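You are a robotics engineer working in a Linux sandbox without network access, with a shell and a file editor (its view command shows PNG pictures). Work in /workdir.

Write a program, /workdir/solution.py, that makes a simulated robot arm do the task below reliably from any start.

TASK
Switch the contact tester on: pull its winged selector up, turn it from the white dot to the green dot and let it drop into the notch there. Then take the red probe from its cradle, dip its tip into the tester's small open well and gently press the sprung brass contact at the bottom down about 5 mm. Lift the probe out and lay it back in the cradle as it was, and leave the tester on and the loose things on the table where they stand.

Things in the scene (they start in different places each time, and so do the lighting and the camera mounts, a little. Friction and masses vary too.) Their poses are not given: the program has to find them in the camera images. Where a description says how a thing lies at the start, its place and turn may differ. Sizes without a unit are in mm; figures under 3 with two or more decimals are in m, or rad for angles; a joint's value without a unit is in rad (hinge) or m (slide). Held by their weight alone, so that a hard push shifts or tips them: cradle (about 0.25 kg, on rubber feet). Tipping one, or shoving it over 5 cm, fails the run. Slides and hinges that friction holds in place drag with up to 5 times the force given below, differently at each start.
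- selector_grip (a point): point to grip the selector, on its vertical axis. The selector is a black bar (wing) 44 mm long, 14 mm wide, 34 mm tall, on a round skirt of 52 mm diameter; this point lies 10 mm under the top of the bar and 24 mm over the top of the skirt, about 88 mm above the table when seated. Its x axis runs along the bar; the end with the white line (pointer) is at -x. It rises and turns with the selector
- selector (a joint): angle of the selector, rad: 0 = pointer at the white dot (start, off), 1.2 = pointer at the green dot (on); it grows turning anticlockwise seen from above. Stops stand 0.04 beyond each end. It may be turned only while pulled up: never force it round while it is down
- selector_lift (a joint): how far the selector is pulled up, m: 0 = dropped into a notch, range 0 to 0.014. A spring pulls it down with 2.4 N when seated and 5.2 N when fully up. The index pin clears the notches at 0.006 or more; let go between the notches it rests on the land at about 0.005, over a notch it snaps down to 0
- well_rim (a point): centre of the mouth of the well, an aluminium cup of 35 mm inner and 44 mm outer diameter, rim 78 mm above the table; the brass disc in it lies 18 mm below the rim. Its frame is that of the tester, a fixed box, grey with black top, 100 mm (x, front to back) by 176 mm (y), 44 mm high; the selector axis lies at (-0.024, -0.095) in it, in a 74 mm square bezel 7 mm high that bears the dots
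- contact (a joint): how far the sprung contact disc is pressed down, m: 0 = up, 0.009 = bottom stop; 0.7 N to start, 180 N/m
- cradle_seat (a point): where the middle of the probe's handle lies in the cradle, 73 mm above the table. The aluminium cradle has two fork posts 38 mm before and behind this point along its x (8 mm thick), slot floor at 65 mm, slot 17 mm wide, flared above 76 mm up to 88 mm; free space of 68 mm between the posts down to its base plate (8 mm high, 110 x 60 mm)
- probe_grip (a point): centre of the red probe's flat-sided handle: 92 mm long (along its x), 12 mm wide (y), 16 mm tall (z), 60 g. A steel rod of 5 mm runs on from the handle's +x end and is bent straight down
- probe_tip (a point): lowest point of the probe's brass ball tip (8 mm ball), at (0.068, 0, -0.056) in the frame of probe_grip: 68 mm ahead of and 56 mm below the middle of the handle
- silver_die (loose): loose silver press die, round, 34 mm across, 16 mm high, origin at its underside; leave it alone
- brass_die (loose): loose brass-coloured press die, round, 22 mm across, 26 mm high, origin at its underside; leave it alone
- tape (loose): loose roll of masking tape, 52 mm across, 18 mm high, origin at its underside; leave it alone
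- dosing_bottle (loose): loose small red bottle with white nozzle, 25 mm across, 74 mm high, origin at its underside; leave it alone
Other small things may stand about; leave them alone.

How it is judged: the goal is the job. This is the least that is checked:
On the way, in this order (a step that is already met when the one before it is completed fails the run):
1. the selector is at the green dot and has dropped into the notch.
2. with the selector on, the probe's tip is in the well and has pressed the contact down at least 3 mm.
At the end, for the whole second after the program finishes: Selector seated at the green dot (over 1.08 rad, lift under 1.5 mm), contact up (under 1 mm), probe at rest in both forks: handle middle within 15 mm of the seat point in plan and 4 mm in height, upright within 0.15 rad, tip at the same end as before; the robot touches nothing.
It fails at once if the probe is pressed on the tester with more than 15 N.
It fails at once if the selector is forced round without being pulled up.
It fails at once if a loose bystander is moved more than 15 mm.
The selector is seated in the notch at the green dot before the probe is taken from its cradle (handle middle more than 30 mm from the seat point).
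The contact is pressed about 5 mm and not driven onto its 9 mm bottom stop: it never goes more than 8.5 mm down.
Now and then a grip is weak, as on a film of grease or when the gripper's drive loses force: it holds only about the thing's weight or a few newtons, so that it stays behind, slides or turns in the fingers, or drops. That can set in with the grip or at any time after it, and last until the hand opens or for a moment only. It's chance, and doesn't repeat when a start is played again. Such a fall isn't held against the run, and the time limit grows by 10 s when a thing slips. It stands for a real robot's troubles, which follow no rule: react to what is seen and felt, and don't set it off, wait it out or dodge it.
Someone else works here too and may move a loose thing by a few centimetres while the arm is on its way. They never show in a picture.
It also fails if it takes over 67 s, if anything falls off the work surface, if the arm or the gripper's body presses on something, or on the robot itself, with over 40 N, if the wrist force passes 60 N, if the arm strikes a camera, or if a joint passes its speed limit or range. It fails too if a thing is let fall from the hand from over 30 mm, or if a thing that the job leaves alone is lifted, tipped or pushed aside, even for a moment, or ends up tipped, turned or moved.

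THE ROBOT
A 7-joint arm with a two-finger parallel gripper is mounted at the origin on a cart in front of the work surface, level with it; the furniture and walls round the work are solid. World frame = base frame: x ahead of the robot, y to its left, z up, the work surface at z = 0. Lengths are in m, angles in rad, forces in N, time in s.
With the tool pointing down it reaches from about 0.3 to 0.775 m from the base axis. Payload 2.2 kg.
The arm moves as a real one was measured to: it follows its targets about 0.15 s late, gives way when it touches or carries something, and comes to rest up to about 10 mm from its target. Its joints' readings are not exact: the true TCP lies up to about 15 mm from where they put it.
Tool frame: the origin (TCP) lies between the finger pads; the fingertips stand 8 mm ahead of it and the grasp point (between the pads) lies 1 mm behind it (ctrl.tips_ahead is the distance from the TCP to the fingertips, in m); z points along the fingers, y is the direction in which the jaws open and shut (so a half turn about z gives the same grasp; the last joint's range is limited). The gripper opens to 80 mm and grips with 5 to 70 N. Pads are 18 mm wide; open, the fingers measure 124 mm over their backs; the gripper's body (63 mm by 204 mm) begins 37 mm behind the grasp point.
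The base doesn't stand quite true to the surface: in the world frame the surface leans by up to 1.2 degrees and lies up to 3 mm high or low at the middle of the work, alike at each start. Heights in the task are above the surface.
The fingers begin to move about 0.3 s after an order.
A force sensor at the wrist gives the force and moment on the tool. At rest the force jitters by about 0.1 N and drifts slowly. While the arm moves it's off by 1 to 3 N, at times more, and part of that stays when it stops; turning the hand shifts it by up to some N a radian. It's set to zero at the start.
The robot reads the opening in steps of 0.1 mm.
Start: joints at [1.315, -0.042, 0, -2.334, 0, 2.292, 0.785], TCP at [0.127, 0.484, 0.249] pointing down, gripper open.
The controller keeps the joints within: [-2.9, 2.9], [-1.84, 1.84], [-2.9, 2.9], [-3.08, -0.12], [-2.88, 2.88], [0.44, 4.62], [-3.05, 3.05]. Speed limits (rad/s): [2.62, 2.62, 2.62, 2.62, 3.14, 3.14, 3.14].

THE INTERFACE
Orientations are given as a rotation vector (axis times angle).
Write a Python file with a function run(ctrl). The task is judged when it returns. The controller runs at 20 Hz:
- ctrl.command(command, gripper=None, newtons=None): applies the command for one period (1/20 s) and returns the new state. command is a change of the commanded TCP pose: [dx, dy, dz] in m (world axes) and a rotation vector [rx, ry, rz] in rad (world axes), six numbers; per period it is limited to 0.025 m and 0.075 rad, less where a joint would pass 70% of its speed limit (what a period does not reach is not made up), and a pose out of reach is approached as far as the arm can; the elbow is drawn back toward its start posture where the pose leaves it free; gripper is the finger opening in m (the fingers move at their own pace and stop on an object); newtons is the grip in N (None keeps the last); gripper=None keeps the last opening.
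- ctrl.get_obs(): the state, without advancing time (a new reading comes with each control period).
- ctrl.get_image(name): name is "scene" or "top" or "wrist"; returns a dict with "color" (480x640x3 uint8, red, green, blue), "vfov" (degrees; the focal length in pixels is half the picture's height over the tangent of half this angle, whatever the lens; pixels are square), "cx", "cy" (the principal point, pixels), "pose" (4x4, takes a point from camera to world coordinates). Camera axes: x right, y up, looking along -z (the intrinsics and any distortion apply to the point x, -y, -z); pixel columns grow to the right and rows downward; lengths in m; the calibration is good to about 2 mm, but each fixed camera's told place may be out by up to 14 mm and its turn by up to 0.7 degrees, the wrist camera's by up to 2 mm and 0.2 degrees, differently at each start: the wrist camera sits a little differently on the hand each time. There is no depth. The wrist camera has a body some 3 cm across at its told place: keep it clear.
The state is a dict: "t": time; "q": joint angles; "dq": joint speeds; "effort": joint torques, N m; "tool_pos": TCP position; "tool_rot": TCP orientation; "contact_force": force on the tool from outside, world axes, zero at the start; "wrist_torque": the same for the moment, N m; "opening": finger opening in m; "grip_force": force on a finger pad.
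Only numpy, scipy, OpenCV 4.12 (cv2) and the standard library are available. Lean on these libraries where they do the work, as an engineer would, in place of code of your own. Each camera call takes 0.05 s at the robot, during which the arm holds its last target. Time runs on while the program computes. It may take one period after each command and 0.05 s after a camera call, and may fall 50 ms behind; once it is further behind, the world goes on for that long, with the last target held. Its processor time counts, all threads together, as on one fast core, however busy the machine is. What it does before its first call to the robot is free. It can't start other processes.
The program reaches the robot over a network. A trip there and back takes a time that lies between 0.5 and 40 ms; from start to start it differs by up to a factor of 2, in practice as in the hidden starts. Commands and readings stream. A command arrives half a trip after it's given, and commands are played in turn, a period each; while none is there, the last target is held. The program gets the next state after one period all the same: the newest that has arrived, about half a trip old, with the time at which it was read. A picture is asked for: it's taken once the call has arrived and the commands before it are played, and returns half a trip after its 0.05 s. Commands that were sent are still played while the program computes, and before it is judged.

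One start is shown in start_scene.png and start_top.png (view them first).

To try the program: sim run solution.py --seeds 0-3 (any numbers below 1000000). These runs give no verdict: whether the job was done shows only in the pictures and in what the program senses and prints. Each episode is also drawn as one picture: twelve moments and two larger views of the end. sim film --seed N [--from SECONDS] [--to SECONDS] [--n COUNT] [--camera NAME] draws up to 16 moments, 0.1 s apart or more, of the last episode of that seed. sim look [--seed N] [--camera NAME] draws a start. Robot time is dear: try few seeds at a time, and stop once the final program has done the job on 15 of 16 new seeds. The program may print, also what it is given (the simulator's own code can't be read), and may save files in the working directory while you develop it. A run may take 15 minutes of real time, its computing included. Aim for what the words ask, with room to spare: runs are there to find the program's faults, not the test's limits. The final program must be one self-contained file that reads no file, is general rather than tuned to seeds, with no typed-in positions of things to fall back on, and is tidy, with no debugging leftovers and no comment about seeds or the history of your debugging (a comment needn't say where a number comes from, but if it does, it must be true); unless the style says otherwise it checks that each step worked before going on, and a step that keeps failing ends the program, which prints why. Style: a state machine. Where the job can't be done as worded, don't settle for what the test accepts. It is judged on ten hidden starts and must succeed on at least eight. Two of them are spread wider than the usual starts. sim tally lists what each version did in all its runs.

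View /workdir/start_scene.png

View /workdir/start_top.png

```bash
cd /workdir; ls -la; sim --help; sim run --help; sim look --help; sim film --help; nproc; python3 -V
```

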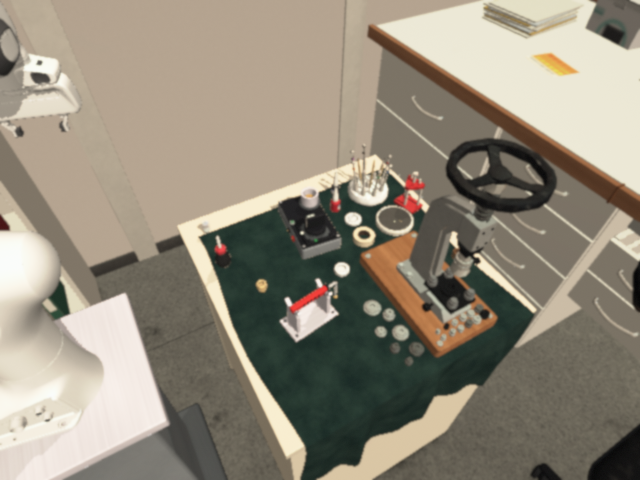

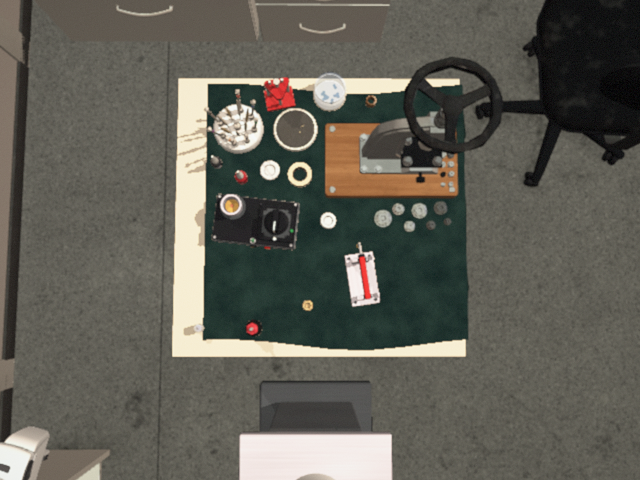

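```text
total 804
drwxr-xr-x  3 agent agent   4096 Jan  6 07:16 .
drwxr-xr-x 23 root  root    4096 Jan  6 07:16 ..
drwxr-xr-x  2 agent agent   4096 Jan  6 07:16 pics
-rw-r--r--  1 agent agent 348556 Jan  1  1970 start_scene.png
-rw-r--r--  1 agent agent 457737 Jan  1  1970 start_top.png
usage: sim [-h] {run,look,film,tally} ...

positional arguments:
  {run,look,film,tally}

options:
  -h, --help            show this help message and exit
usage: sim run [-h] [--seeds SEEDS] [--film] program

positional arguments:
  program

options:
  -h, --help     show this help message and exit
  --seeds SEEDS
  --film
usage: sim look [-h] [--seed SEED] [--camera CAMERA]

options:
  -h, --help       show this help message and exit
  --seed SEED
  --camera CAMERA
usage: sim film [-h] [--seed SEED] [--from START] [--to STOP] [--n N]
                [--camera CAMERA]

options:
  -h, --help       show this help message and exit
  --seed SEED
  --from START
  --to STOP
  --n N
  --camera CAMERA
4
Python 3.13.15
```

```bash
cd /workdir; for s in 0 1 2 3 4 5 6 7 8 9 10 11; do sim look --seed $s --camera top; done; sim look --seed 0 --camera wrist; sim look --seed 0; ls pics; sim tally
```

```text
picture: /workdir/pics/look_1.png
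picture: /workdir/pics/look_2.png
picture: /workdir/pics/look_3.png
picture: /workdir/pics/look_4.png
picture: /workdir/pics/look_5.png
picture: /workdir/pics/look_6.png
picture: /workdir/pics/look_7.png
picture: /workdir/pics/look_8.png
picture: /workdir/pics/look_9.png
picture: /workdir/pics/look_10.png
picture: /workdir/pics/look_11.png
picture: /workdir/pics/look_12.png
picture: /workdir/pics/look_13.png
picture: /workdir/pics/look_14.png
look_1.png
look_10.png
look_11.png
look_12.png
look_13.png
look_14.png
look_2.png
look_3.png
look_4.png
look_5.png
look_6.png
look_7.png
look_8.png
look_9.png
no runs yet
```

```bash
cd /workdir; python3 -c "
import cv2,numpy as np
ims=[cv2.resize(cv2.imread(f'pics/look_{i}.png')[50:380,150:510],None,fx=1.4,fy=1.4,interpolation=cv2.INTER_CUBIC) for i in range(1,13)]
print(cv2.imread('pics/look_1.png').shape)
cv2.imwrite('m.png',np.vstack([np.hstack(ims[i*4:i*4+4]) for i in range(3)]))"
```

View /workdir/m.png

View /workdir/pics/look_13.png

```text
(480, 640, 3)
```

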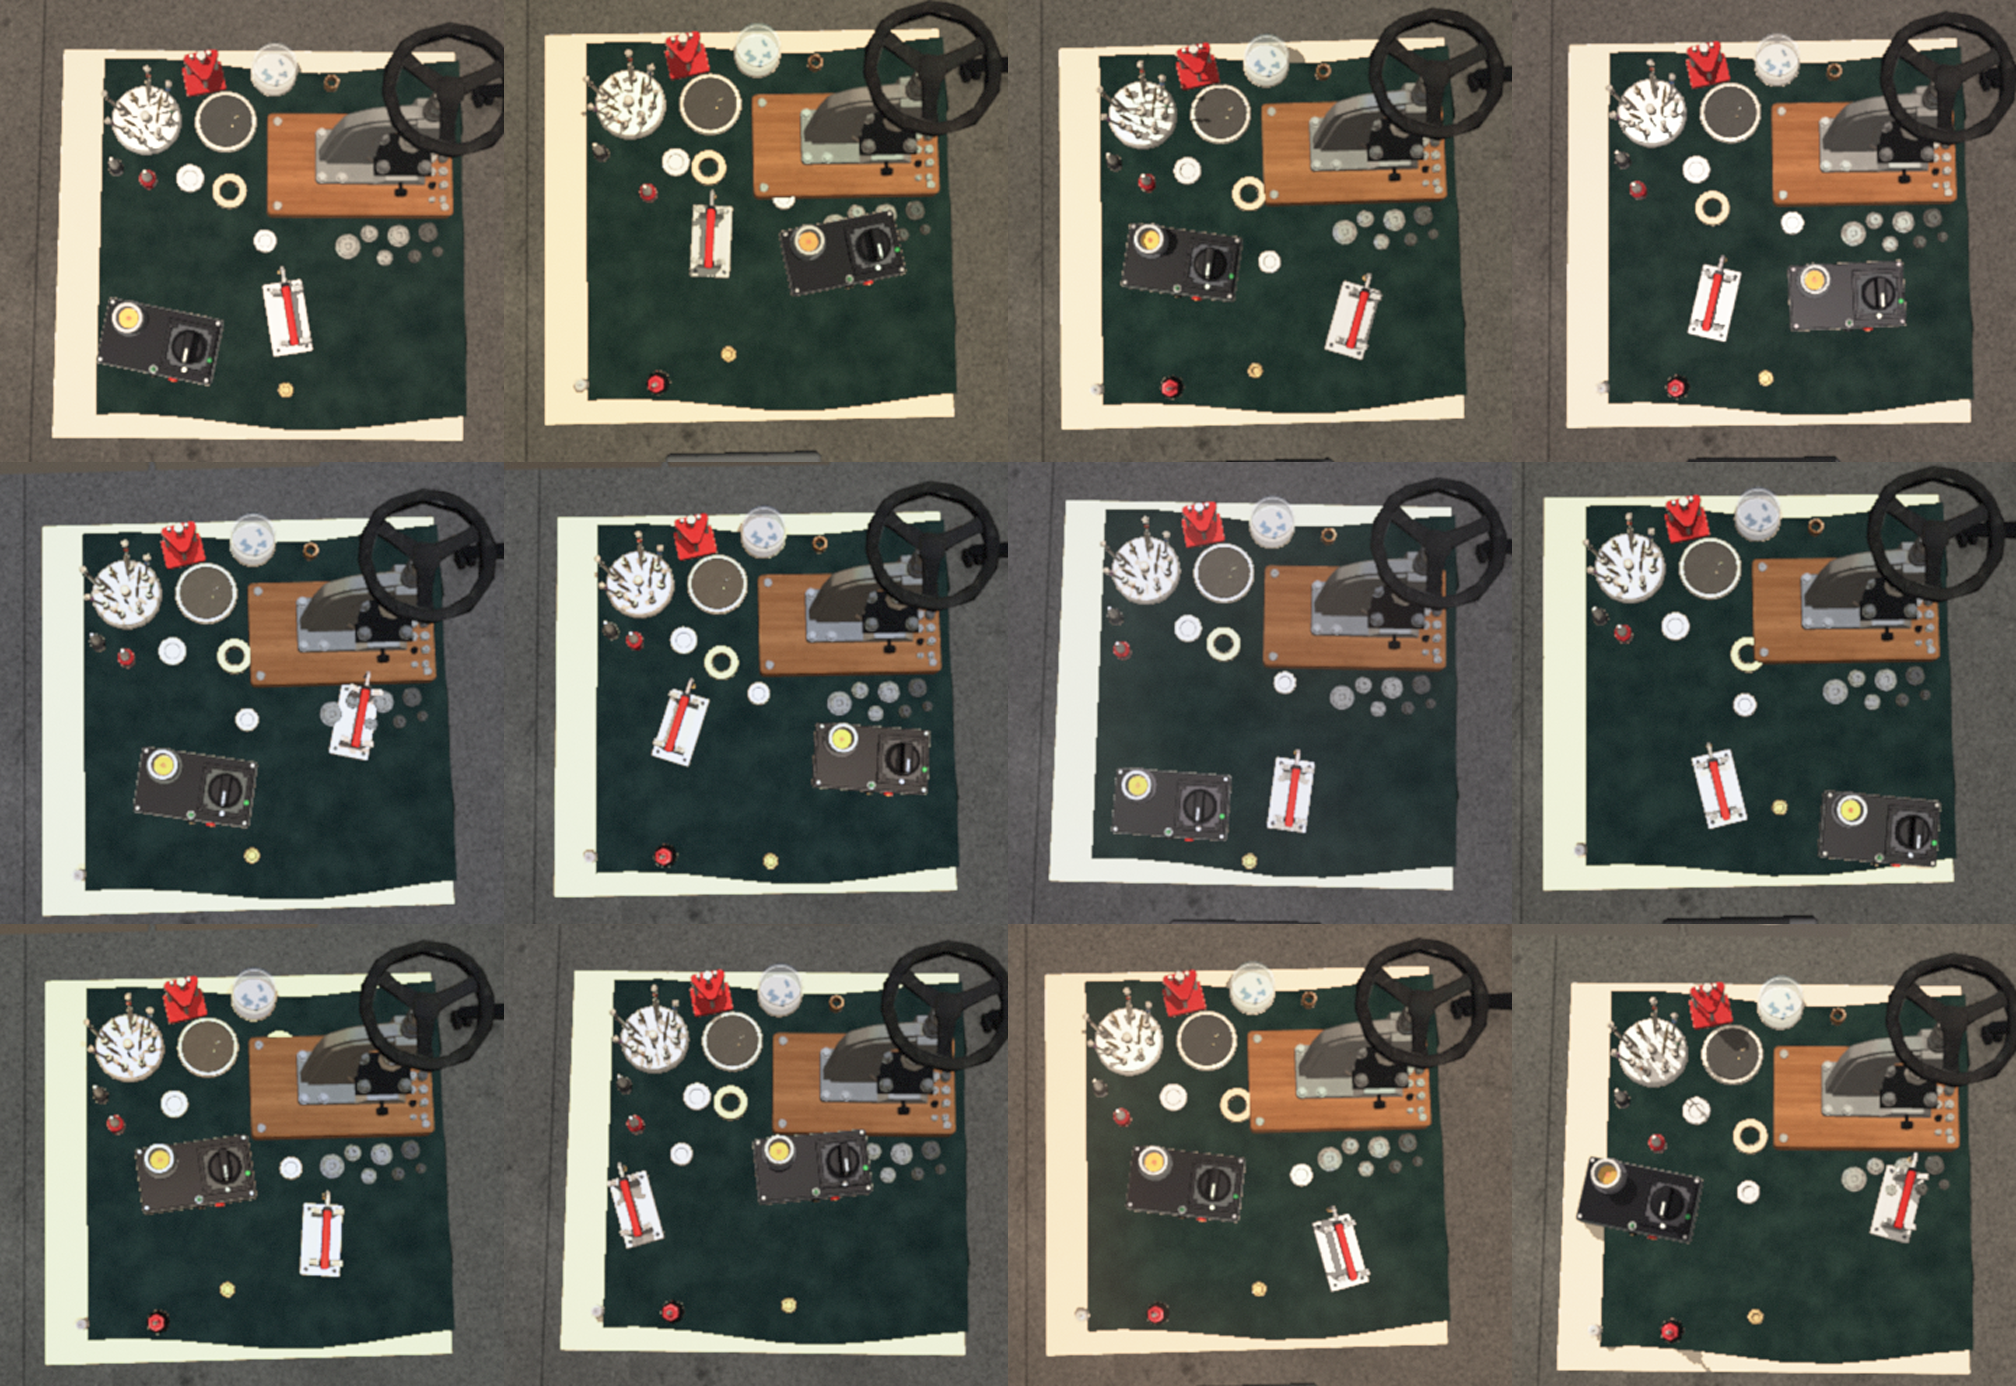

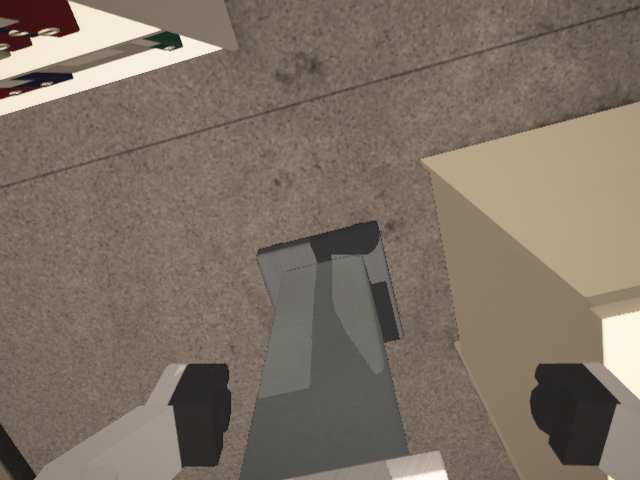

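```bash
cd /workdir; mkdir -p d; cat > p0.py <<'E'
import numpy as np, pickle, time
def run(ctrl):
    np.set_printoptions(precision=4,suppress=True)
    print([a for a in dir(ctrl) if not a.startswith('_')], ctrl.tips_ahead)
    o=ctrl.get_obs(); print(o)
    D={}
    for n in ('top','scene','wrist'):
        im=ctrl.get_image(n); D[n]=im
        print(n,{k:v for k,v in im.items() if k!='color'})
    D['obs']=o
    pickle.dump(D,open('d/p0.pkl','wb'))
E
sim run p0.py --seeds 1
```

```text
seed 1: ran (1.51 s)
  peaks (forces smoothed over 0.04 s; joint_speed as a share of its limit): {'wrist_N': 0.03, 'joint_speed': 0.0}
  printed:
    ['MotionError', 'command', 'get_image', 'get_obs', 'tips_ahead'] 0.008
    {'t': 0.0, 'q': array([ 1.3149, -0.0424,  0.0001, -2.3365,  0.    ,  2.2924,  0.7854]), 'dq': array([-0.0012,  0.    ,  0.0016,  0.0007,  0.001 ,  0.0013,  0.0005]), 'effort': array([ -0.1768, -27.092 ,  -0.1998,  21.0674,   0.4745,   2.3817,
             0.0488]), 'tool_pos': array([0.1263, 0.4829, 0.2486]), 'tool_rot': array([ 2.4858,  1.9193, -0.0021]), 'contact_force': array([0., 0., 0.]), 'wrist_torque': array([ 0.004 , -0.009 ,  0.0027]), 'grip_force': 0.0, 'opening': 0.08054599999999999}
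    top {'vfov': 41.04141079182095, 'cx': 320.98061355381475, 'cy': 233.06838590330707, 'pose': array([[-0.019 ,  0.9964, -0.0823,  0.437 ],
           [-0.9998, -0.0193, -0.0032,  0.0101],
           [-0.0048,  0.0822,  0.9966,  1.3792],
           [ 0.    ,  0.    ,  0.    ,  1.    ]])}
    scene {'vfov': 58.52498726342163, 'cx': 319.57749193252835, 'cy': 246.44488008820798, 'pose': array([[ 0.8414,  0.4011, -0.3621,  0.2594],
           [-0.5403,  0.6121, -0.5774, -0.5212],
           [-0.01  ,  0.6815,  0.7317,  0.7558],
           [ 0.    ,  0.    ,  0.    ,  1.    ]])}
    wrist {'vfov': 59.52613686426393, 'cx': 321.71770280231556, 'cy': 238.1241764419304, 'pose': array([[ 0.9676,  0.2374,  0.0859,  0.131 ],
           [-0.2525,  0.9106,  0.3272,  0.5566],
           [-0.0006, -0.3383,  0.941 ,  0.332 ],
           [ 0.    ,  0.    ,  0.    ,  1.    ]])}
1 run
```

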